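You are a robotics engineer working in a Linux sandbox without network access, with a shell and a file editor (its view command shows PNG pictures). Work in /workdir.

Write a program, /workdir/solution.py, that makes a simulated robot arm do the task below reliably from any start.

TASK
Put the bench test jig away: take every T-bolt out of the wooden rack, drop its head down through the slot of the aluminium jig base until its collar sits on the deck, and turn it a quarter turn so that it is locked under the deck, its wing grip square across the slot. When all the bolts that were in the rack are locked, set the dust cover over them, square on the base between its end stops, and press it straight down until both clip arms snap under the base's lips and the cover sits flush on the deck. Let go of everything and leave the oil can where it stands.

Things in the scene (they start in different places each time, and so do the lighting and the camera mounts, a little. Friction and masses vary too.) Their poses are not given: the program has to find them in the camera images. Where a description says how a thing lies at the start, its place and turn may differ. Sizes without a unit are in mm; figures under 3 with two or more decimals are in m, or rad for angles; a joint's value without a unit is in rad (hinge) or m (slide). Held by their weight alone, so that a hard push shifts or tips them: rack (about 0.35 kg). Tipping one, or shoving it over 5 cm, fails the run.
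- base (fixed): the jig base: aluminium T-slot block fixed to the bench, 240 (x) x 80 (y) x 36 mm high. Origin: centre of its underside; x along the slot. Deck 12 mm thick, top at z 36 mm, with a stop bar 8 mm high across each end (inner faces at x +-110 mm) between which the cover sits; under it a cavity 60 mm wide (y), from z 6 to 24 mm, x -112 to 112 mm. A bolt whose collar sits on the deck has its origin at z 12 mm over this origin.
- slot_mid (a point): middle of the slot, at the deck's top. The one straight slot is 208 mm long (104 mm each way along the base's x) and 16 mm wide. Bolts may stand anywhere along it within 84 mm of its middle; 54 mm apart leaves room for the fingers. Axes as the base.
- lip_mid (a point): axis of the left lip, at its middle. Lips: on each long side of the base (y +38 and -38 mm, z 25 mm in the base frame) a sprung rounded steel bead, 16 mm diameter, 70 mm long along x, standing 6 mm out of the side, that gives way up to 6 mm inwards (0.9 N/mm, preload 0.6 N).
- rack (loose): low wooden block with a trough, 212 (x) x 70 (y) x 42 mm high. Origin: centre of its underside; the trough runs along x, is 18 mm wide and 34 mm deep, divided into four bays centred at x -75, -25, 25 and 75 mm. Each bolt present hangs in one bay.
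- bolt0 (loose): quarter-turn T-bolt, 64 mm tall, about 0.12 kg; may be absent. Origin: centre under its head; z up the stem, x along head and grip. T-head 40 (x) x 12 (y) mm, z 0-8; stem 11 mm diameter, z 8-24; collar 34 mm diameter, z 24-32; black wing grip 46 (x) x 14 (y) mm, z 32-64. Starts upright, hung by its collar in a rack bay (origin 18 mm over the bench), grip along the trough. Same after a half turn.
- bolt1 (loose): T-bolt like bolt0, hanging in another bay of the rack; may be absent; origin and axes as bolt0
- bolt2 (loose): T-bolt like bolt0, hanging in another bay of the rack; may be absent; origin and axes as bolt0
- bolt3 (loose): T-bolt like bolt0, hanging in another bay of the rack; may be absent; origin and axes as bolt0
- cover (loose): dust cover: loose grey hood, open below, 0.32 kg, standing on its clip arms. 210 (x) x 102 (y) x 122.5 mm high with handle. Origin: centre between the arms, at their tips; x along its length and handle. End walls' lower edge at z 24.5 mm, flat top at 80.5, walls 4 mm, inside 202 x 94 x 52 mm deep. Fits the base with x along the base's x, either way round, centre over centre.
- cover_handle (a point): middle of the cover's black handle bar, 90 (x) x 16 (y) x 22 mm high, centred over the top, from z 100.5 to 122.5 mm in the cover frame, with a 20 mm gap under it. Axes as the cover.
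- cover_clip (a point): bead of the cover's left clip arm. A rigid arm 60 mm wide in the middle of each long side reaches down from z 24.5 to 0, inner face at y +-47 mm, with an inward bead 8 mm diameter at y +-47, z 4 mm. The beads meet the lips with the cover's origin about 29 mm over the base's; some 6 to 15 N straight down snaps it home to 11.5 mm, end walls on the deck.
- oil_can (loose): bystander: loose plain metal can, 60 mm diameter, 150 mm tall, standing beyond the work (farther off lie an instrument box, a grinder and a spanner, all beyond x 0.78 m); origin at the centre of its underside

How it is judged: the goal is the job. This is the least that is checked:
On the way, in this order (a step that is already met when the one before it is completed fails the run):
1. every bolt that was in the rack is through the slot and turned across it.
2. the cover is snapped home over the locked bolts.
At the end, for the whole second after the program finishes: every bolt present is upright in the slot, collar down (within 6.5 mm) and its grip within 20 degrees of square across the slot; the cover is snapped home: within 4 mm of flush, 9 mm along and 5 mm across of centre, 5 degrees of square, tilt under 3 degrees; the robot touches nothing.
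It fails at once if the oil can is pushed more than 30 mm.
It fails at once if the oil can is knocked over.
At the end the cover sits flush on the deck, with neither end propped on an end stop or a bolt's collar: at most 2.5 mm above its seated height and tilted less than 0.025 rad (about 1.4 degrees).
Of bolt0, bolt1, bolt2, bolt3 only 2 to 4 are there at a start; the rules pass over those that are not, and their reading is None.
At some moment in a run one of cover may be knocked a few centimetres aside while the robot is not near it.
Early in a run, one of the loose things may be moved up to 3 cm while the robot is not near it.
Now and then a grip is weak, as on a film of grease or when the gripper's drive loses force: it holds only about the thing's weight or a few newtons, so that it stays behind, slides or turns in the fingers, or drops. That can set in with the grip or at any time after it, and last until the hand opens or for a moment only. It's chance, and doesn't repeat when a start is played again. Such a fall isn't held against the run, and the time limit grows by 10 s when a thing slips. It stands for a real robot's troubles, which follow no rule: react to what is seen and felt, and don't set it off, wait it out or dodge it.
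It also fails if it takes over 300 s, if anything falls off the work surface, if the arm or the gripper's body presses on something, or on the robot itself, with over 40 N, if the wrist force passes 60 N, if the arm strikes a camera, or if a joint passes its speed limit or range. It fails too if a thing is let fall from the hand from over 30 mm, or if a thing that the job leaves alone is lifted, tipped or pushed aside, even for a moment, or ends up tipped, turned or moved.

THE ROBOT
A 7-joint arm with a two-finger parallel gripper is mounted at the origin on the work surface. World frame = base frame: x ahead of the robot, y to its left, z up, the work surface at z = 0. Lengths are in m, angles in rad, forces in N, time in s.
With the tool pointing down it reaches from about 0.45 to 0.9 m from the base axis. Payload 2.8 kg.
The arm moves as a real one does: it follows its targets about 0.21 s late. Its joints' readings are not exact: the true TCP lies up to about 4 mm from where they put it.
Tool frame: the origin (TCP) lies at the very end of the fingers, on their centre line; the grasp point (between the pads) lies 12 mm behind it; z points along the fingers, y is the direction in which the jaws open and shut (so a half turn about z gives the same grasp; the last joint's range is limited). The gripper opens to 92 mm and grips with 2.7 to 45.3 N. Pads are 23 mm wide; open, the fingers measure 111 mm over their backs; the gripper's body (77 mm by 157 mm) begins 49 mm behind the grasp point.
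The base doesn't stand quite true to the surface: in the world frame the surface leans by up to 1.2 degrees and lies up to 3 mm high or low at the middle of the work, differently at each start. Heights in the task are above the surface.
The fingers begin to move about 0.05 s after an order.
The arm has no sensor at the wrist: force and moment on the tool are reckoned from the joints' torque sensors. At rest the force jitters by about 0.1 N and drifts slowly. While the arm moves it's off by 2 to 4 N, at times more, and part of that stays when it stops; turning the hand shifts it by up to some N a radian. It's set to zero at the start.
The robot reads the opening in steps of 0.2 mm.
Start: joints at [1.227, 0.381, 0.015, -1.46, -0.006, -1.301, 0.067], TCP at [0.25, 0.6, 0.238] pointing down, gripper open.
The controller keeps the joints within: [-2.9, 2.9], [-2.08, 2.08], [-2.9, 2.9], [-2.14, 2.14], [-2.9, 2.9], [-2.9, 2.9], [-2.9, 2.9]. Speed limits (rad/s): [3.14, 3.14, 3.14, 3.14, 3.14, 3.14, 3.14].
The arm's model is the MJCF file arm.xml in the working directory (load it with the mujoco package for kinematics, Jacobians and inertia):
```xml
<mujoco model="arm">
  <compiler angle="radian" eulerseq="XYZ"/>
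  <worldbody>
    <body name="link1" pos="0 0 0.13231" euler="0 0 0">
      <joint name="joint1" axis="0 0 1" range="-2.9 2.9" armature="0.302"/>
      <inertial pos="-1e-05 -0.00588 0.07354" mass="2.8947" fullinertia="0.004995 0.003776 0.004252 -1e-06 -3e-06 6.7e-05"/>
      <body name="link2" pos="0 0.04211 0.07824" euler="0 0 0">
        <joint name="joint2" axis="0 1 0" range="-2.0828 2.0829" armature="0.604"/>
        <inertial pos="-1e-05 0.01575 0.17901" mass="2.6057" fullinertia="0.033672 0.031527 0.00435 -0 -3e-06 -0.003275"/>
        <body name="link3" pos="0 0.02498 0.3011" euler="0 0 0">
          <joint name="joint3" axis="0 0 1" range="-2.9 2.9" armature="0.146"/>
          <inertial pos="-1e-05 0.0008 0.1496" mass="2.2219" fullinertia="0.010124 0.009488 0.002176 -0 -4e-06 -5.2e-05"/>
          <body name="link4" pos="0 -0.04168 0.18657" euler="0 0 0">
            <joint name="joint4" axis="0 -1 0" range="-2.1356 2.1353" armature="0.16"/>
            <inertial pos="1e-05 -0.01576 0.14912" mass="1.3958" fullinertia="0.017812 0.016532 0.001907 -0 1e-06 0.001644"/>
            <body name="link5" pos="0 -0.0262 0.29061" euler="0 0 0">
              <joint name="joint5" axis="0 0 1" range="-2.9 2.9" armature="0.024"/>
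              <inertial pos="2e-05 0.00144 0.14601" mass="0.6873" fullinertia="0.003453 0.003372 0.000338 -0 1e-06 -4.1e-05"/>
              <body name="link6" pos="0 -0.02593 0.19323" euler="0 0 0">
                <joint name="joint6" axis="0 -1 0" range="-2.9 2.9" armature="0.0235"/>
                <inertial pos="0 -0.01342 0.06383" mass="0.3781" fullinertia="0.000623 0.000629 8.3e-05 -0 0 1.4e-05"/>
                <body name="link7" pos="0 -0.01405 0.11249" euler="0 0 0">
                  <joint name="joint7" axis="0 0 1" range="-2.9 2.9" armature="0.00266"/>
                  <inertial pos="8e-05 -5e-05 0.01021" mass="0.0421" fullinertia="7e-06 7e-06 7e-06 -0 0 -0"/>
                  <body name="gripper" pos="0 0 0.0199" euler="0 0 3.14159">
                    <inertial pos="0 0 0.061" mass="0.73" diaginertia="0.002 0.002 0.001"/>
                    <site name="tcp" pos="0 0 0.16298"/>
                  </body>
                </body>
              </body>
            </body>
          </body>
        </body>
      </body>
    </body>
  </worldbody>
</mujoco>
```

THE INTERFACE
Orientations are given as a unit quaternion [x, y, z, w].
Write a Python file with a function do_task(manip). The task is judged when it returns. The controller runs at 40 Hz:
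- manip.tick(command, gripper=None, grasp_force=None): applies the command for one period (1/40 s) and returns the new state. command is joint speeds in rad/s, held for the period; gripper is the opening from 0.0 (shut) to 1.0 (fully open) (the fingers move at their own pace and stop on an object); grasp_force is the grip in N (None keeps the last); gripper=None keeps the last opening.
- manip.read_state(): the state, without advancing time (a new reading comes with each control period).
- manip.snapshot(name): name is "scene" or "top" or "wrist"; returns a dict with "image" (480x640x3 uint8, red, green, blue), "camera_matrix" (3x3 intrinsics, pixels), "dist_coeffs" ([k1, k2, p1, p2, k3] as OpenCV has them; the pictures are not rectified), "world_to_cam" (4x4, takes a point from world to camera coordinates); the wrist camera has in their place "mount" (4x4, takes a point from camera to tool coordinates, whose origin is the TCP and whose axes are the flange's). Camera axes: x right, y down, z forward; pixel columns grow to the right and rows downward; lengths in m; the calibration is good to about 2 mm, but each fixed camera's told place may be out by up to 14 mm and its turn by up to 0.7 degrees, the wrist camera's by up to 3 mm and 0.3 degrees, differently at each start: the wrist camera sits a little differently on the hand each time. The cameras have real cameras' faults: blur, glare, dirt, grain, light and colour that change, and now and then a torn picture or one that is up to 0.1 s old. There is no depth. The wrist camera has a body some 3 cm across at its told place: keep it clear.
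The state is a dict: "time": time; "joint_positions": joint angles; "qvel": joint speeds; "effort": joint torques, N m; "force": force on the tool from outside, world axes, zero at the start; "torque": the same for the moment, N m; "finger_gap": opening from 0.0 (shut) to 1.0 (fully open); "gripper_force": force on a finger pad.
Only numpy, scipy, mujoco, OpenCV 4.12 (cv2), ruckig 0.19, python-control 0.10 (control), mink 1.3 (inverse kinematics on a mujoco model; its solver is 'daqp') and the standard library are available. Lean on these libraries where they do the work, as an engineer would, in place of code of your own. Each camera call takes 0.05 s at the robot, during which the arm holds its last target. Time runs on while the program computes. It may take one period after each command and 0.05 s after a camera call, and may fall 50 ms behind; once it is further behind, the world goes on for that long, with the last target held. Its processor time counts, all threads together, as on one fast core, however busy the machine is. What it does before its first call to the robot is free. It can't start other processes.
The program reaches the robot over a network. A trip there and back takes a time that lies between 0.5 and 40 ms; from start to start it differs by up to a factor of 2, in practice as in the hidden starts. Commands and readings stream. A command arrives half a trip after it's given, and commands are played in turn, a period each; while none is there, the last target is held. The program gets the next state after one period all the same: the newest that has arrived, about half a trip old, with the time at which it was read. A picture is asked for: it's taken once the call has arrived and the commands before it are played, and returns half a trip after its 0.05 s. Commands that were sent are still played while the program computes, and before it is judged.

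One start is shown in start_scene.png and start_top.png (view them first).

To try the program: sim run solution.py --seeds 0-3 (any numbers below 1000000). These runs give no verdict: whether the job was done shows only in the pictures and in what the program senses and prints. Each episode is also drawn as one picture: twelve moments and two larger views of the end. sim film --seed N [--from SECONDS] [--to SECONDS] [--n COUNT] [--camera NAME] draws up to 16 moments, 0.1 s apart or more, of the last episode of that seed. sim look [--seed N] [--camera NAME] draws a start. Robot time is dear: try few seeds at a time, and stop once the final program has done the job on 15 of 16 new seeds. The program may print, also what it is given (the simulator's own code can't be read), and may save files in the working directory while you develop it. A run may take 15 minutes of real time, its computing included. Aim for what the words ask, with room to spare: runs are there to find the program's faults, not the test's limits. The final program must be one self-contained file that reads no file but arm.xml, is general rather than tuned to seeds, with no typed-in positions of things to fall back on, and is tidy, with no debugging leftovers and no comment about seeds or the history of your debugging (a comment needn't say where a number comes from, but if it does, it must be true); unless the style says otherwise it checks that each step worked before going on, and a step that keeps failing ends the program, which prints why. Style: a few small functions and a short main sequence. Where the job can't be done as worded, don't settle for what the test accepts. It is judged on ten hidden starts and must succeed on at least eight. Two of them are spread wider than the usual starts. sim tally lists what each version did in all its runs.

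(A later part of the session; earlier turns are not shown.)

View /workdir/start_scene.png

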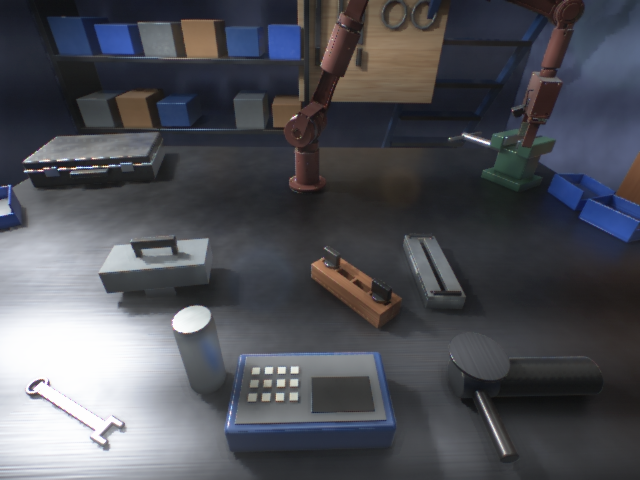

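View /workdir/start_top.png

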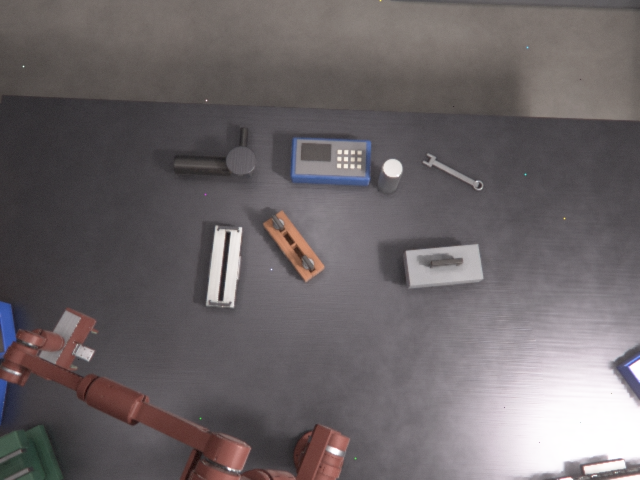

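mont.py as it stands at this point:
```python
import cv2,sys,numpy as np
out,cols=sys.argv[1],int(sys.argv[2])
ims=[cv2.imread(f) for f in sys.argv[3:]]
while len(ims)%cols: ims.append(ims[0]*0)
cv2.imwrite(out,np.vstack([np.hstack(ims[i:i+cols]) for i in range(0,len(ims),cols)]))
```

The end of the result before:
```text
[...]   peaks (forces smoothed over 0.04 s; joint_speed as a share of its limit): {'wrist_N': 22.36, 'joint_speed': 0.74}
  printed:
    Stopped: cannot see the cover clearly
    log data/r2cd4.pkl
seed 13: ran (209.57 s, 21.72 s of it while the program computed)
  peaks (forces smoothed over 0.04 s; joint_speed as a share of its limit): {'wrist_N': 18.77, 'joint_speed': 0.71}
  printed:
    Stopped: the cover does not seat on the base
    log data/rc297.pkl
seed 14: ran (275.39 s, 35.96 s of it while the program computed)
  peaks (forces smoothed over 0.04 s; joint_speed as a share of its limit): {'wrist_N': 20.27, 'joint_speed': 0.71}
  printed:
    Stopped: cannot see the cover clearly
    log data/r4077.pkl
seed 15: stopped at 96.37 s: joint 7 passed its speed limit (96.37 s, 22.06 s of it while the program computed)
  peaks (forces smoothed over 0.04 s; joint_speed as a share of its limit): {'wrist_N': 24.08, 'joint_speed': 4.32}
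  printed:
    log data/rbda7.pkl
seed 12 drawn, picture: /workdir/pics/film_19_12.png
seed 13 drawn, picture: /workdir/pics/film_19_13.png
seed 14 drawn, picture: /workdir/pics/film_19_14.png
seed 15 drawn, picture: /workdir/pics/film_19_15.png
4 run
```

```bash
cd /workdir; for n in 2cd4 c297 4077 bda7; do echo == $n; python show.py $n ev | sed -n '/TEST DROP/,$p' | grep -v -e wood -e search -e "fit rack" -e "fit bolt \[[0-9]*\] " -e clear_spot| cut -c1-105; done; python mont.py m.png 2 pics/film_19_{12,13,14,15}.png
```

View /workdir/m.png

```text
== 2cd4
  38.3 TEST DROP
  38.8 carry  -> False
  40.4 lock_bolt  -> [None [0.5203 0.2732 0.1818]]
  49.3    fit bolt [10, 11] (454.9 269.1 -12.3 | 2.4 2.1 yaw 96.2) sup 0.32 d (-2.0 5.6 -11.0 | 1.8 -2.6 
  49.3    fit bolt lying flat [10, 11] (483.1 273.6 21.1 | -55.0 -7.5 yaw -83.0) sup 0.43 d (-0.6 -1.4 7.
  49.3 stray_near  -> None
  57.9    fit cover [12, 13, 14] (589.5 105.3 1.0 | -0.5 -0.1 yaw 19.8) sup 0.86 d (2.0 -0.4 1.0 | -0.5 0
  77.0    fit bolt lying flat [15, 16] (390.4 260.6 19.7 | 52.8 7.7 yaw 97.2) sup 0.86 d (0.0 -3.8 1.2 | 
  77.0    fit bolt lying on a wing [15, 16] (423.0 264.7 17.3 | -55.7 -7.1 yaw 36.3) sup 0.60 d (-3.3 -1.
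  77.0    fit bolt [15, 16] (406.8 265.4 -4.0 | 6.2 0.4 yaw 96.2) sup 0.51 d (1.9 7.2 -1.7 | 0.3 -6.2 yaw
  77.0 stray_near  -> (390.4 260.6 19.7 | 52.8 7.7 yaw 97.2)
  77.0 find_stray  -> (390.4 260.6 19.7 | 52.8 7.7 yaw 97.2)
  83.8 feel [ (435.6 267.1 -12.2 | 0.0 0.0 yaw 8.3)] -> -0.0029
  84.7 grasp_fallen  -> True
  89.9 carry  -> True
  94.2 feel [ (273.7 -477.1 -4.4 | 0.0 0.0 yaw -150.2)] -> 0.0038
  97.0 handle_fallen  -> [ 0.2737 -0.4771  0.0106]
 101.3    fit bolt lying flat [17, 18] (311.9 -454.1 24.7 | -46.0 -28.9 yaw -63.4) sup 0.80 d (-0.7 -1.0 
 101.3    fit bolt lying on a wing [17, 18] (284.4 -470.9 19.3 | 48.9 27.8 yaw -128.8) sup 0.59 d (-3.3 -
 101.3    fit bolt [17, 18] (292.0 -468.7 -17.1 | 4.1 2.7 yaw -58.8) sup 0.60 d (0.8 -2.3 -16.8 | 0.7 4.9
 101.3 stray_near  -> (311.9 -454.1 24.7 | -46.0 -28.9 yaw -63.4)
 101.3 find_stray  -> (311.9 -454.1 24.7 | -46.0 -28.9 yaw -63.4)
 108.8 feel [ (272.6 -478.9 -4.8 | -35.7 -22.4 yaw 32.2)] -> 0.0101
 109.7 grasp_fallen  -> True
 112.7 carry  -> True
 117.3 feel [ (273.7 -477.1 33.6 | 24.7 -43.0 yaw -60.2)] -> 0.0512
 120.0 handle_fallen  -> [ 0.2737 -0.4771  0.0486]
 124.6    fit bolt [19, 20] (272.7 -478.2 -3.4 | 0.7 0.9 yaw -149.1) sup 0.96 d (-0.6 -0.1 -3.0 | -1.1 -0
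 124.6    fit bolt lying flat [19, 20] (275.9 -466.9 27.3 | 21.8 -34.2 yaw 30.3) sup 0.32 d (-0.5 1.9 0.6
 124.6 stray_near  -> (272.7 -478.2 -3.4 | 0.7 0.9 yaw -149.1)
 124.6 find_stray  -> (272.7 -478.2 -3.4 | 0.7 0.9 yaw -149.1)
 130.9 feel [ (273.2 -477.6 34.6 | -0.7 0.3 yaw -149.1)] -> None
 131.2 grasp  -> True
 136.8 carry  -> True
 141.9 feel [ (415.2 433.7 36.7 | -0.7 0.3 yaw -12.9)] -> 0.0396
 141.9 insert  -> -0.0071
 143.2 feel [ (415.2 433.7 48.2 | -0.7 0.3 yaw -12.9)] -> None
 150.0 inspect_seat  -> (415.7 434.5 7.1 | -0.3 0.4 yaw 76.8)
 150.0 lock_bolt  -> [(415.7 434.5 7.1 | -0.3 0.4 yaw 76.8) -0.0071]
 158.9 feel [ (564.6 -202.6 59.6 | -0.7 0.3 yaw 6.3)] -> None
 159.2 grasp  -> True
 163.4 carry  -> True
 168.1 feel [ (461.0 423.2 37.3 | -0.7 0.3 yaw -12.9)] -> 0.0463
 168.1 insert  -> -0.0010
 169.2 feel [ (461.0 423.2 48.8 | -0.7 0.3 yaw -12.9)] -> None
 176.0 inspect_seat  -> (461.8 424.2 7.3 | -0.5 0.2 yaw 76.6)
 176.0 lock_bolt  -> [(461.8 424.2 7.3 | -0.5 0.2 yaw 76.6) -0.0010]
 184.9 feel [ (614.2 -197.2 60.6 | -0.7 0.3 yaw 5.9)] -> None
 185.2 grasp  -> True
 189.3 carry  -> True
 193.8 feel [ (506.8 412.7 37.9 | -0.7 0.3 yaw -12.9)] -> 0.0474
 193.8 insert  -> -0.0005
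 195.0 feel [ (506.8 412.7 49.4 | -0.7 0.3 yaw -12.9)] -> None
 201.8 inspect_seat  -> (507.3 413.2 9.6 | -0.2 0.3 yaw 76.7)
 201.8 lock_bolt  -> [(507.3 413.2 9.6 | -0.2 0.3 yaw 76.7) -0.0005]
 210.5 feel [ (664.2 -191.9 61.3 | -0.7 0.3 yaw 6.0)] -> None
 210.8 grasp  -> True
 214.9 carry  -> True
 219.5 feel [ (552.6 402.2 38.5 | -0.7 0.3 yaw -12.9)] -> 0.0481
 219.5 insert  -> -0.0004
 220.6 feel [ (552.6 402.2 50.0 | -0.7 0.3 yaw -12.9)] -> None
 227.4 inspect_seat  -> (553.3 402.4 9.6 | -0.5 0.4 yaw 76.8)
 227.4 lock_bolt  -> [(553.3 402.4 9.6 | -0.5 0.4 yaw 76.8) -0.0004]
 230.9    fit cover [28] (588.6 104.6 1.6 | -0.6 0.3 yaw 19.8) sup 0.99 d (1.2 -1.1 0.6 | -0.5 0.5 yaw -0
 235.3 feel [ (587.5 105.2 101.6 | -0.7 0.3 yaw 19.8)] -> None
 235.7 grasp  -> True
 238.0 TEST DROP
 238.6 carry  -> False
 241.8    fit cover [29] (505.2 415.4 -0.7 | -8.2 11.1 yaw -12.0) sup 0.43 d (12.0 -12.6 -5.8 | -10.3 9.2
 241.8    fit cover [29] (483.1 402.8 32.5 | -7.0 -2.2 yaw -13.6) sup 0.43 d (8.7 5.1 0.4 | -6.1 -4.0 yaw
 241.8    fit cover [29] (487.2 395.6 44.6 | -6.6 1.3 yaw -13.7) sup 0.41 d (6.1 1.7 -12.5 | -6.8 -0.1 ya
 250.0    fit cover [30, 31, 32] (459.9 228.6 -8.1 | 0.2 -0.4 yaw -57.9) sup 0.51 d (-2.3 -1.7 -8.1 | 0.5
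 254.9    fit cover [33] (441.4 218.9 17.8 | 5.8 4.2 yaw -57.3) sup 0.52 d (1.0 -7.6 17.8 | -0.7 7.1 yaw 
 254.9    fit cover [33] (456.0 231.8 29.2 | -5.9 -3.1 yaw -57.3) sup 0.58 d (1.6 12.3 2.3 | -0.8 -6.7 ya
 254.9    fit cover [33] (467.7 209.5 51.8 | 7.7 -9.1 yaw -61.3) sup 0.32 d (-4.3 -5.9 -0.1 | 11.6 2.4 ya
 254.9 cover_is_home  -> False
 259.9 feel [ (445.6 226.3 128.6 | -5.9 -3.1 yaw -57.3)] -> None
 260.4 grasp  -> False
 263.9    fit cover [34] (451.1 223.8 11.8 | -5.8 -3.3 yaw -57.3) sup 0.66 d (3.3 10.3 6.3 | -0.4 -6.6 ya
 263.9    fit cover [34] (451.0 224.0 11.9 | -5.8 -3.2 yaw -57.3) sup 0.66 d (1.7 8.2 -20.6 | -0.4 -6.7 y
 263.9    fit cover [34] (451.1 231.4 57.2 | -4.6 0.2 yaw -56.9) sup 0.49 d (4.2 6.7 -0.4 | -2.8 -3.7 yaw
 263.9 cover_is_home  -> False
 269.6 feel [ (441.0 218.1 111.1 | -5.8 -3.3 yaw -57.3)] -> None
 270.0 grasp  -> True
 272.3 carry  -> True
 275.8    fit cover [35] (508.3 419.7 7.3 | -10.9 9.3 yaw -11.6) sup 0.47 d (15.8 -9.9 2.2 | -12.5 6.9 ya
 275.8    fit cover [35] (498.0 401.6 28.3 | 2.3 -4.9 yaw -12.5) sup 0.39 d (2.2 4.5 -3.8 | 3.3 -4.3 yaw 
 275.8    fit cover [35] (547.7 493.8 60.0 | -8.7 -3.6 yaw -13.6) sup 0.70 d (11.3 8.6 2.9 | -7.7 -5.3 ya
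 278.9    fit cover [36] (499.5 461.9 95.8 | 2.7 1.8 yaw -12.6) sup 0.48 d (-8.0 -1.6 27.8 | 2.1 2.5 yaw 
 278.9    fit cover [36] (509.8 459.1 95.6 | 0.2 2.7 yaw -11.7) sup 0.45 d (-2.4 -2.8 0.6 | -0.3 2.7 yaw 
 278.9    fit cover [36] (526.1 460.6 103.6 | -2.4 1.4 yaw -11.5) sup 0.41 d (1.5 -3.0 -16.4 | -2.6 0.8 y
 281.8    fit cover [37] (526.3 563.5 45.6 | -10.6 0.9 yaw -14.0) sup 0.47 d (-7.7 5.7 -22.4 | -10.5 -1.2
 281.8    fit cover [37] (563.9 601.4 101.4 | -2.1 -3.6 yaw -12.1) sup 0.44 d (1.8 8.3 6.4 | -1.2 -3.9 ya
 281.8    fit cover [37] (526.9 541.8 143.8 | 1.0 -1.7 yaw -11.5) sup 0.47 d (-3.3 -0.1 23.8 | 1.3 -1.5 y
 285.2    fit cover [38] (500.7 397.2 60.5 | -6.6 7.0 yaw -13.0) sup 0.48 d (10.5 -9.4 -7.5 | -8.1 5.3 ya
 285.2    fit cover [38] (499.3 458.0 97.0 | 0.8 -3.8 yaw -13.3) sup 0.42 d (-4.3 3.2 2.0 | 1.7 -3.5 yaw 
 285.2    fit cover [38] (519.3 456.5 106.0 | -4.6 -3.8 yaw -12.2) sup 0.36 d (2.9 5.9 -14.0 | -3.8 -4.7 
 288.5    fit cover [39] (526.7 563.0 46.8 | -10.8 1.1 yaw -14.0) sup 0.46 d (-9.5 5.1 -21.2 | -10.8 -0.7
 288.5    fit cover [39] (575.2 531.2 145.0 | -8.0 0.5 yaw -13.5) sup 0.47 d (34.8 6.6 50.0 | -7.7 -2.1 y
 288.5    fit cover [39] (530.8 541.2 143.9 | 1.4 -1.9 yaw -11.4) sup 0.49 d (0.6 -0.1 23.9 | 1.7 -1.6 ya
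== c297
  38.4 TEST DROP
  38.9 carry  -> False
  40.5 lock_bolt  -> [None [0.5909 0.116  0.1783]]
  48.8    fit bolt lying flat [10, 11] (594.0 175.1 24.0 | -35.6 -41.4 yaw -44.3) sup 0.90 d (-0.7 -2.4 0
  48.8    fit bolt lying on a wing [10, 11] (572.3 150.0 21.3 | 39.0 41.7 yaw -68.6) sup 0.63 d (-2.1 -0.
  48.8    fit bolt [10, 11] (585.4 160.9 6.9 | -5.0 -2.3 yaw 98.3) sup 0.38 d (2.4 -5.3 6.6 | -1.7 5.2 ya
  48.8 stray_near  -> (594.0 175.1 24.0 | -35.6 -41.4 yaw -44.3)
  48.8 find_stray  -> (594.0 175.1 24.0 | -35.6 -41.4 yaw -44.3)
  56.0 feel [ (563.6 139.7 -4.9 | 0.0 0.0 yaw 49.3)] -> 0.0003
  56.9 grasp_fallen  -> True
  60.5 carry  -> True
  64.6 feel [ (273.7 477.1 1.2 | 0.0 0.0 yaw -29.8)] -> 0.0068
  67.4 handle_fallen  -> [0.2737 0.4771 0.0162]
  71.8    fit bolt lying flat [12, 13] (314.3 454.3 29.0 | -47.8 28.1 yaw -117.8) sup 0.83 d (-1.5 -1.9 1
  71.8    fit bolt lying on a wing [12, 13] (287.1 470.0 21.5 | 48.6 -28.2 yaw 144.3) sup 0.56 d (-6.7 1.
  71.8    fit bolt [12, 13] (298.5 462.2 9.3 | 1.6 8.7 yaw 71.9) sup 0.49 d (-5.9 -0.8 4.1 | 8.8 0.6 yaw 
  71.8 stray_near  -> (314.3 454.3 29.0 | -47.8 28.1 yaw -117.8)
  71.8 find_stray  -> (314.3 454.3 29.0 | -47.8 28.1 yaw -117.8)
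  79.4 feel [ (273.4 478.3 2.7 | -36.3 21.3 yaw -30.4)] -> 0.0128
  80.3 grasp_fallen  -> True
  83.3 carry  -> True
  87.9 feel [ (273.7 477.1 39.2 | 24.7 43.0 yaw 60.2)] -> 0.0560
  90.6 handle_fallen  -> [0.2737 0.4771 0.0542]
  95.2    fit bolt [14, 15] (273.6 476.2 3.6 | 0.6 0.5 yaw -29.6) sup 0.95 d (0.3 -0.9 -1.6 | 0.3 0.7 yaw
  95.2 stray_near  -> (273.6 476.2 3.6 | 0.6 0.5 yaw -29.6)
  95.2 find_stray  -> (273.6 476.2 3.6 | 0.6 0.5 yaw -29.6)
 101.4 feel [ (273.9 476.5 41.6 | 0.8 -0.1 yaw -29.6)] -> None
 101.7 grasp  -> True
 104.8 carry  -> True
 109.2 feel [ (567.4 239.6 40.9 | 0.8 -0.1 yaw -9.6)] -> 0.0487
 109.2 insert  -> -0.0022
 110.4 feel [ (567.4 239.6 52.4 | 0.8 -0.1 yaw -9.6)] -> None
 117.2 inspect_seat  -> (567.1 240.8 10.7 | 0.4 -0.2 yaw 80.5)
 117.2 lock_bolt  -> [(567.1 240.8 10.7 | 0.4 -0.2 yaw 80.5) -0.0022]
 126.2 feel [ (497.4 -330.9 55.1 | 0.8 -0.1 yaw -24.7)] -> None
 126.5 grasp  -> True
 130.4 carry  -> True
 134.9 feel [ (613.7 231.7 40.3 | 0.8 -0.1 yaw -9.6)] -> 0.0507
 134.9 insert  -> 0.0004
 135.9 feel [ (613.7 231.7 51.8 | 0.8 -0.1 yaw -9.6)] -> None
 142.8 inspect_seat  -> (613.5 232.5 9.7 | 0.4 -0.1 yaw 80.4)
 142.8 lock_bolt  -> [(613.5 232.5 9.7 | 0.4 -0.1 yaw 80.4) 0.0004]
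 146.7    fit cover [19] (601.1 -106.3 -1.8 | 0.3 -0.2 yaw 41.4) sup 0.97 d (-0.2 0.9 1.0 | 0.1 -0.4 yaw 
 149.4    fit cover [20] (601.2 -106.1 -1.8 | 0.4 -0.4 yaw 41.5) sup 0.99 d (0.2 0.1 0.1 | 0.1 -0.6 yaw -
 154.0 feel [ (602.0 -106.8 98.2 | 0.8 -0.1 yaw 41.5)] -> None
 154.4 grasp  -> True
 157.2 TEST DROP
 157.7 carry  -> False
 160.2    fit cover [21] (597.5 249.0 -12.2 | 4.7 -1.2 yaw -9.9) sup 0.50 d (-5.5 0.4 -20.8 | 4.9 -0.4 ya
 160.2    fit cover [21] (594.8 212.8 47.5 | -6.4 1.7 yaw -10.5) sup 0.42 d (-0.1 -2.4 11.9 | -6.5 0.5 ya
 160.2    fit cover [21] (591.2 209.6 56.1 | -4.6 3.6 yaw -10.3) sup 0.43 d (4.6 -7.3 -4.4 | -5.2 2.7 yaw
 163.1    fit cover [22] (612.4 223.3 21.7 | -14.9 0.5 yaw -9.8) sup 0.41 d (17.1 1.1 13.1 | -14.8 -2.1 y
 163.1    fit cover [22] (595.6 214.1 48.3 | -6.0 7.6 yaw -9.7) sup 0.50 d (2.5 -13.3 12.7 | -7.2 6.5 yaw
 163.1    fit cover [22] (589.7 267.7 59.4 | 3.9 -0.9 yaw -10.2) sup 0.37 d (-8.5 1.1 -1.2 | 4.0 -0.2 yaw
 166.6    fit cover [23] (607.5 237.2 0.8 | -6.2 5.4 yaw -9.7) sup 0.44 d (5.2 -1.9 -7.8 | -7.2 4.0 yaw 2
 166.6    fit cover [23] (586.0 204.2 58.2 | -2.2 -0.6 yaw -10.1) sup 0.38 d (-1.7 -1.2 22.6 | -2.0 -0.9 
 166.6    fit cover [23] (588.7 205.9 54.7 | -4.2 -1.3 yaw -10.6) sup 0.39 d (2.8 3.8 -5.9 | -3.9 -2.0 ya
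 175.5    fit cover [24, 25, 26] (595.9 -50.4 -2.1 | -0.0 -3.8 yaw -17.1) sup 0.47 d (-0.5 4.7 -2.1 | 1.1
 179.4    fit cover [27] (598.4 -42.4 19.3 | -4.4 -5.1 yaw -15.9) sup 0.61 d (4.4 12.1 13.4 | -2.9 -6.1 y
 179.4    fit cover [27] (595.1 -39.3 24.9 | -1.3 -6.5 yaw -16.9) sup 0.57 d (-0.6 8.7 -8.0 | 0.5 -6.6 ya
 179.4    fit cover [27] (588.7 -40.7 60.5 | 1.3 4.5 yaw -16.7) sup 0.43 d (-5.3 -7.2 2.6 | -0.1 4.7 yaw 
 179.4 cover_is_home  -> False
 184.7 feel [ (590.6 -51.2 118.6 | -4.4 -5.1 yaw -15.9)] -> None
 185.1 grasp  -> False
 188.3    fit cover [28] (595.8 -45.3 10.5 | -0.9 -6.3 yaw -16.9) sup 0.69 d (-3.2 10.8 2.5 | 1.0 -6.3 ya
 188.3    fit cover [28] (595.5 -45.1 10.8 | -0.8 -6.3 yaw -16.9) sup 0.69 d (-2.7 8.5 -24.2 | 1.1 -6.3 y
 188.3    fit cover [28] (588.3 -47.2 59.0 | -0.7 3.3 yaw -16.6) sup 0.36 d (-2.9 -6.8 -1.0 | -1.6 3.0 ya
 188.3 cover_is_home  -> False
 193.8 feel [ (594.1 -56.2 110.2 | -0.8 -6.3 yaw -16.9)] -> None
 194.2 grasp  -> False
 197.5    fit cover [29] (596.0 -45.6 8.2 | -0.9 -6.0 yaw -17.0) sup 0.70 d (-1.1 9.5 0.2 | 1.0 -6.0 yaw 
 197.5    fit cover [29] (595.8 -45.5 8.4 | -0.9 -6.1 yaw -17.0) sup 0.71 d (-3.7 8.8 -26.5 | 0.9 -6.1 ya
 197.5    fit cover [29] (589.0 -48.5 58.8 | -0.3 3.5 yaw -16.8) sup 0.37 d (-2.9 -7.3 -1.2 | -1.4 3.2 ya
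 197.5 cover_is_home  -> False
 203.0 feel [ (594.3 -56.1 107.8 | -0.9 -6.1 yaw -17.0)] -> None
 203.4 grasp  -> False
 206.7    fit cover [30] (597.8 -44.9 7.4 | -1.0 -6.0 yaw -17.2) sup 0.70 d (-2.5 10.2 -0.5 | 0.9 -6.0 ya
 206.7    fit cover [30] (596.8 -44.6 7.7 | -0.7 -6.0 yaw -17.2) sup 0.69 d (-0.5 8.6 -27.2 | 1.1 -6.0 ya
 206.7    fit cover [30] (593.9 -48.8 58.3 | -3.4 4.3 yaw -16.5) sup 0.37 d (-1.3 -6.6 -1.7 | -4.6 2.9 ya
 206.7 cover_is_home  -> False
== 4077
  39.2 TEST DROP
  39.7 carry  -> False
  41.3 lock_bolt  -> [None [ 0.5878 -0.1925  0.1816]]
  49.9    fit bolt [10, 11] (618.7 -242.9 -19.9 | 2.4 -8.0 yaw 13.8) sup 0.35 d (-1.4 3.9 -20.1 | 0.9 -8.
  49.9 stray_near  -> None
  59.5    fit cover [12, 13, 14] (645.0 1.9 0.1 | -0.6 -0.1 yaw -16.5) sup 0.86 d (2.6 0.2 0.1 | -0.5 -0.
  77.8    fit bolt lying flat [15, 16] (494.8 -213.3 23.9 | -9.3 52.7 yaw -168.8) sup 0.82 d (-0.6 -1.5 -
  77.8    fit bolt lying on a wing [15, 16] (488.4 -181.0 17.8 | 11.7 -55.9 yaw 130.7) sup 0.53 d (-4.5 0
  77.8    fit bolt [15, 16] (482.6 -170.1 3.4 | 4.2 -1.7 yaw 12.3) sup 0.42 d (-3.9 2.1 4.1 | 3.8 -2.4 ya
  77.8 stray_near  -> (494.8 -213.3 23.9 | -9.3 52.7 yaw -168.8)
  77.8 find_stray  -> (494.8 -213.3 23.9 | -9.3 52.7 yaw -168.8)
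  85.1 feel [ (486.9 -168.2 -7.6 | 0.0 0.0 yaw -80.0)] -> 0.0004
  86.0 grasp_fallen  -> True
  90.8 carry  -> True
  95.2 feel [ (273.7 477.1 -12.3 | 0.0 0.0 yaw -29.8)] -> -0.0048
  98.1 handle_fallen  -> [0.2737 0.4771 0.0027]
 103.0    fit bolt lying flat [17, 18] (314.4 455.3 16.4 | -47.0 25.2 yaw -116.9) sup 0.84 d (-1.9 -1.5 -
 103.0    fit bolt lying on a wing [17, 18] (284.5 468.1 9.7 | 49.3 -27.3 yaw 120.5) sup 0.53 d (-5.1 5.2
 103.0    fit bolt [17, 18] (299.7 462.0 -6.3 | -4.6 5.6 yaw 98.4) sup 0.41 d (-5.1 -4.5 1.9 | 6.1 4.0 ya
 103.0 stray_near  -> (314.4 455.3 16.4 | -47.0 25.2 yaw -116.9)
 103.0 find_stray  -> (314.4 455.3 16.4 | -47.0 25.2 yaw -116.9)
 110.5 feel [ (274.2 476.9 -15.7 | -37.1 19.9 yaw -28.2)] -> 0.0008
 111.3 grasp_fallen  -> True
 114.5 carry  -> True
 119.1 feel [ (273.7 477.1 25.7 | 24.7 43.0 yaw 60.2)] -> 0.0413
 121.8 handle_fallen  -> [0.2737 0.4771 0.0407]
 126.9    fit bolt [19, 20] (275.0 478.0 -9.1 | -0.4 1.1 yaw -28.9) sup 0.92 d (0.2 -0.6 -0.8 | -0.9 0.8 
 126.9    fit bolt lying flat [19, 20] (275.9 458.9 17.6 | 20.5 53.4 yaw 159.0) sup 0.33 d (-3.6 0.4 1.8 
 126.9 stray_near  -> (275.0 478.0 -9.1 | -0.4 1.1 yaw -28.9)
 126.9 find_stray  -> (275.0 478.0 -9.1 | -0.4 1.1 yaw -28.9)
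 133.3 feel [ (274.8 478.8 28.9 | -0.5 0.5 yaw -28.9)] -> None
 133.6 grasp  -> True
 138.7 carry  -> True
 143.3 feel [ (554.1 -317.9 41.0 | -0.5 0.5 yaw 14.5)] -> 0.0493
 143.3 insert  -> -0.0017
 144.5 feel [ (554.1 -317.9 52.5 | -0.5 0.5 yaw 14.5)] -> None
 151.3 inspect_seat  -> (554.9 -318.8 11.4 | -0.3 0.2 yaw -75.7)
 151.3 lock_bolt  -> [(554.9 -318.8 11.4 | -0.3 0.2 yaw -75.7) -0.0017]
 160.4 feel [ (542.4 240.5 52.7 | -0.5 0.5 yaw 8.9)] -> None
 160.7 grasp  -> True
 164.5 carry  -> True
 169.1 feel [ (599.6 -306.2 41.3 | -0.5 0.5 yaw 14.5)] -> 0.0513
 169.1 insert  -> -0.0000
 170.2 feel [ (599.6 -306.2 52.8 | -0.5 0.5 yaw 14.5)] -> None
 177.1 inspect_seat  -> (600.3 -307.6 11.5 | -0.3 0.5 yaw -75.5)
 177.1 lock_bolt  -> [(600.3 -307.6 11.5 | -0.3 0.5 yaw -75.5) -0.0000]
 186.0 feel [ (590.0 248.5 53.5 | -0.5 0.5 yaw 9.4)] -> None
 186.3 grasp  -> True
 190.1 carry  -> True
 194.6 feel [ (645.1 -294.5 41.6 | -0.5 0.5 yaw 14.5)] -> 0.0521
 194.6 insert  -> 0.0005
 195.7 feel [ (645.1 -294.5 53.1 | -0.5 0.5 yaw 14.5)] -> None
 202.6 inspect_seat  -> (645.9 -295.9 13.6 | -0.2 0.5 yaw -75.8)
 202.6 lock_bolt  -> [(645.9 -295.9 13.6 | -0.2 0.5 yaw -75.8) 0.0005]
 211.5 feel [ (637.3 256.6 53.6 | -0.5 0.5 yaw 9.4)] -> None
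 211.8 grasp  -> True
 215.8 carry  -> True
 220.5 feel [ (690.6 -282.7 41.9 | -0.5 0.5 yaw 14.5)] -> 0.0521
 220.5 insert  -> 0.0002
 221.6 feel [ (690.6 -282.7 53.4 | -0.5 0.5 yaw 14.5)] -> None
 228.5 inspect_seat  -> (691.2 -284.2 13.6 | -0.2 0.4 yaw -75.7)
 228.5 lock_bolt  -> [(691.2 -284.2 13.6 | -0.2 0.4 yaw -75.7) 0.0002]
 232.3    fit cover [28] (643.9 1.1 -0.7 | -0.3 0.3 yaw -16.6) sup 0.98 d (1.5 -0.4 -0.7 | -0.4 0.2 yaw 0
 236.8 feel [ (643.3 1.7 99.3 | -0.5 0.5 yaw -16.6)] -> None
 237.2 grasp  -> True
 239.9 TEST DROP
 240.5 carry  -> False
 242.8    fit cover [29] (647.8 -297.9 10.4 | -11.0 -12.3 yaw 13.2) sup 0.54 d (14.8 15.0 0.9 | -13.8 -9.
 242.8    fit cover [29] (640.0 -297.6 -4.4 | -9.7 9.5 yaw 15.1) sup 0.50 d (15.5 -23.0 -40.8 | -7.3 11.4
 242.8    fit cover [29] (623.9 -282.2 35.2 | -3.3 0.4 yaw 14.8) sup 0.41 d (3.2 -4.4 -26.3 | -3.1 1.1 ya
 245.8    fit cover [30] (643.2 -304.4 11.6 | -9.2 -4.0 yaw 14.5) sup 0.53 d (9.1 2.0 2.2 | -9.9 -1.5 yaw
 245.8    fit cover [30] (643.1 -278.6 28.0 | -6.9 5.8 yaw 15.5) sup 0.45 d (10.3 -13.0 -8.4 | -5.2 7.3 y
 245.8    fit cover [30] (612.8 -269.9 58.5 | 0.3 -0.1 yaw 14.4) sup 0.44 d (-2.3 -0.7 -2.9 | 0.3 -0.2 ya
 249.0    fit cover [31] (632.6 -294.4 -1.9 | -3.5 4.7 yaw 14.4) sup 0.52 d (1.3 -6.3 -11.3 | -2.2 5.4 ya
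 249.0    fit cover [31] (641.8 -326.3 -12.5 | -8.3 24.1 yaw 14.3) sup 0.63 d (10.1 -43.5 -48.9 | -2.7 25
 249.0    fit cover [31] (635.1 -326.0 51.2 | -4.9 -3.5 yaw 13.4) sup 0.47 d (4.0 4.3 -10.2 | -5.6 -2.1 y
 249.0 cover_is_home  -> False
 254.7 feel [ (627.4 -284.3 77.1 | -8.3 24.1 yaw 14.3)] -> None
 255.3 grasp  -> False
 259.2    fit cover [32] (643.5 -301.4 11.9 | -7.6 -8.4 yaw 14.0) sup 0.55 d (9.9 8.3 2.5 | -9.5 -6.2 yaw
 259.2    fit cover [32] (649.8 -276.5 30.1 | -3.1 2.9 yaw 14.8) sup 0.39 d (7.3 -6.6 -6.2 | -2.3 3.6 yaw
 259.2    fit cover [32] (621.7 -273.5 52.8 | -2.9 -2.4 yaw 14.9) sup 0.43 d (3.3 0.1 -8.6 | -3.4 -1.5 ya
 262.5    fit cover [33] (635.5 -302.3 -1.2 | -2.5 -3.9 yaw 14.7) sup 0.53 d (2.4 1.6 -10.6 | -3.4 -3.2 y
 262.5    fit cover [33] (653.6 -268.7 39.3 | -8.2 4.3 yaw 16.1) sup 0.47 d (12.9 -10.3 3.0 | -6.9 6.3 ya
 262.5    fit cover [33] (627.4 -259.2 68.3 | 0.8 -0.3 yaw 14.3) sup 0.40 d (-1.1 0.5 7.0 | 0.7 -0.5 yaw 
 265.6    fit cover [34] (632.8 -296.5 -3.4 | -2.6 7.7 yaw 14.4) sup 0.49 d (-1.4 -12.1 -12.7 | -0.5 8.1 
 265.6    fit cover [34] (644.8 -285.9 25.1 | -3.7 2.9 yaw 14.5) sup 0.39 d (1.9 -7.2 -11.2 | -2.9 3.8 ya
 265.6    fit cover [34] (633.6 -282.5 58.5 | 0.6 0.5 yaw 14.4) sup 0.42 d (-2.6 0.1 -2.8 | 0.7 0.3 yaw -
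 269.3    fit cover [35] (642.2 -300.4 -2.0 | -6.5 -5.1 yaw 14.8) sup 0.49 d (6.9 2.3 -11.3 | -7.6 -3.3 y
 269.3    fit cover [35] (652.9 -270.4 36.8 | -7.8 5.2 yaw 16.0) sup 0.45 d (11.7 -11.8 0.5 | -6.3 7.0 ya
 269.3    fit cover [35] (625.7 -260.5 66.8 | 1.6 0.3 yaw 14.1) sup 0.40 d (-3.0 -0.3 5.5 | 1.6 -0.1 yaw 
 272.5    fit cover [36] (632.1 -296.4 -2.6 | -2.0 7.5 yaw 14.4) sup 0.47 d (-2.0 -11.8 -11.9 | -0.1 7.8 
 272.5    fit cover [36] (646.0 -282.7 30.8 | -2.8 1.3 yaw 14.6) sup 0.37 d (3.9 -4.4 -5.5 | -2.4 1.9 yaw
 272.5    fit cover [36] (632.4 -283.1 57.7 | 1.1 0.8 yaw 14.4) sup 0.41 d (-3.9 -0.2 -3.6 | 1.3 0.5 yaw 
== bda7
  39.0 TEST DROP
  39.5 carry  -> False
  41.4 lock_bolt  -> [None [0.5594 0.0525 0.1429]]
  49.2    fit bolt [10, 11] (581.7 -10.2 -11.8 | -1.2 -1.2 yaw -17.9) sup 0.52 d (-0.7 -3.1 -20.6 | -0.7 
  49.2    fit bolt lying flat [10, 11] (529.9 41.4 47.1 | -20.9 -51.2 yaw -20.1) sup 0.43 d (-4.7 -10.8 5
  49.2    fit bolt [10, 11] (539.7 24.8 47.3 | 3.3 -3.4 yaw -21.8) sup 0.45 d (-0.4 5.5 14.4 | 4.2 -2.2 y
  49.2    fit bolt [10, 11] (608.2 36.4 9.3 | -1.7 -4.7 yaw -18.4) sup 0.43 d (-1.2 4.8 11.4 | 0.3 -5.0 y
  49.2 stray_near  -> None
  60.5    fit cover [12, 13, 14] (355.9 -252.9 -3.9 | -0.3 -0.9 yaw -13.6) sup 0.92 d (0.4 2.3 -3.9 | -0.
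  78.7    fit bolt [15, 16] (434.5 168.0 2.9 | -3.6 -1.7 yaw -7.3) sup 0.73 d (1.3 1.7 3.3 | -3.3 -2.2 ya
  78.7 stray_near  -> (434.5 168.0 2.9 | -3.6 -1.7 yaw -7.3)
  78.7 find_stray  -> (434.5 168.0 2.9 | -3.6 -1.7 yaw -7.3)
  84.1 feel [ (432.2 166.9 40.8 | -0.0 -0.8 yaw -7.3)] -> None
  84.5 grasp  -> True
  87.0 carry  -> True
  91.4 feel [ (571.6 -12.8 37.0 | -0.0 -0.8 yaw -18.3)] -> 0.0444
  91.4 insert  -> -0.0025
  92.6 feel [ (571.6 -12.8 48.5 | -0.0 -0.8 yaw -18.3)] -> None
```

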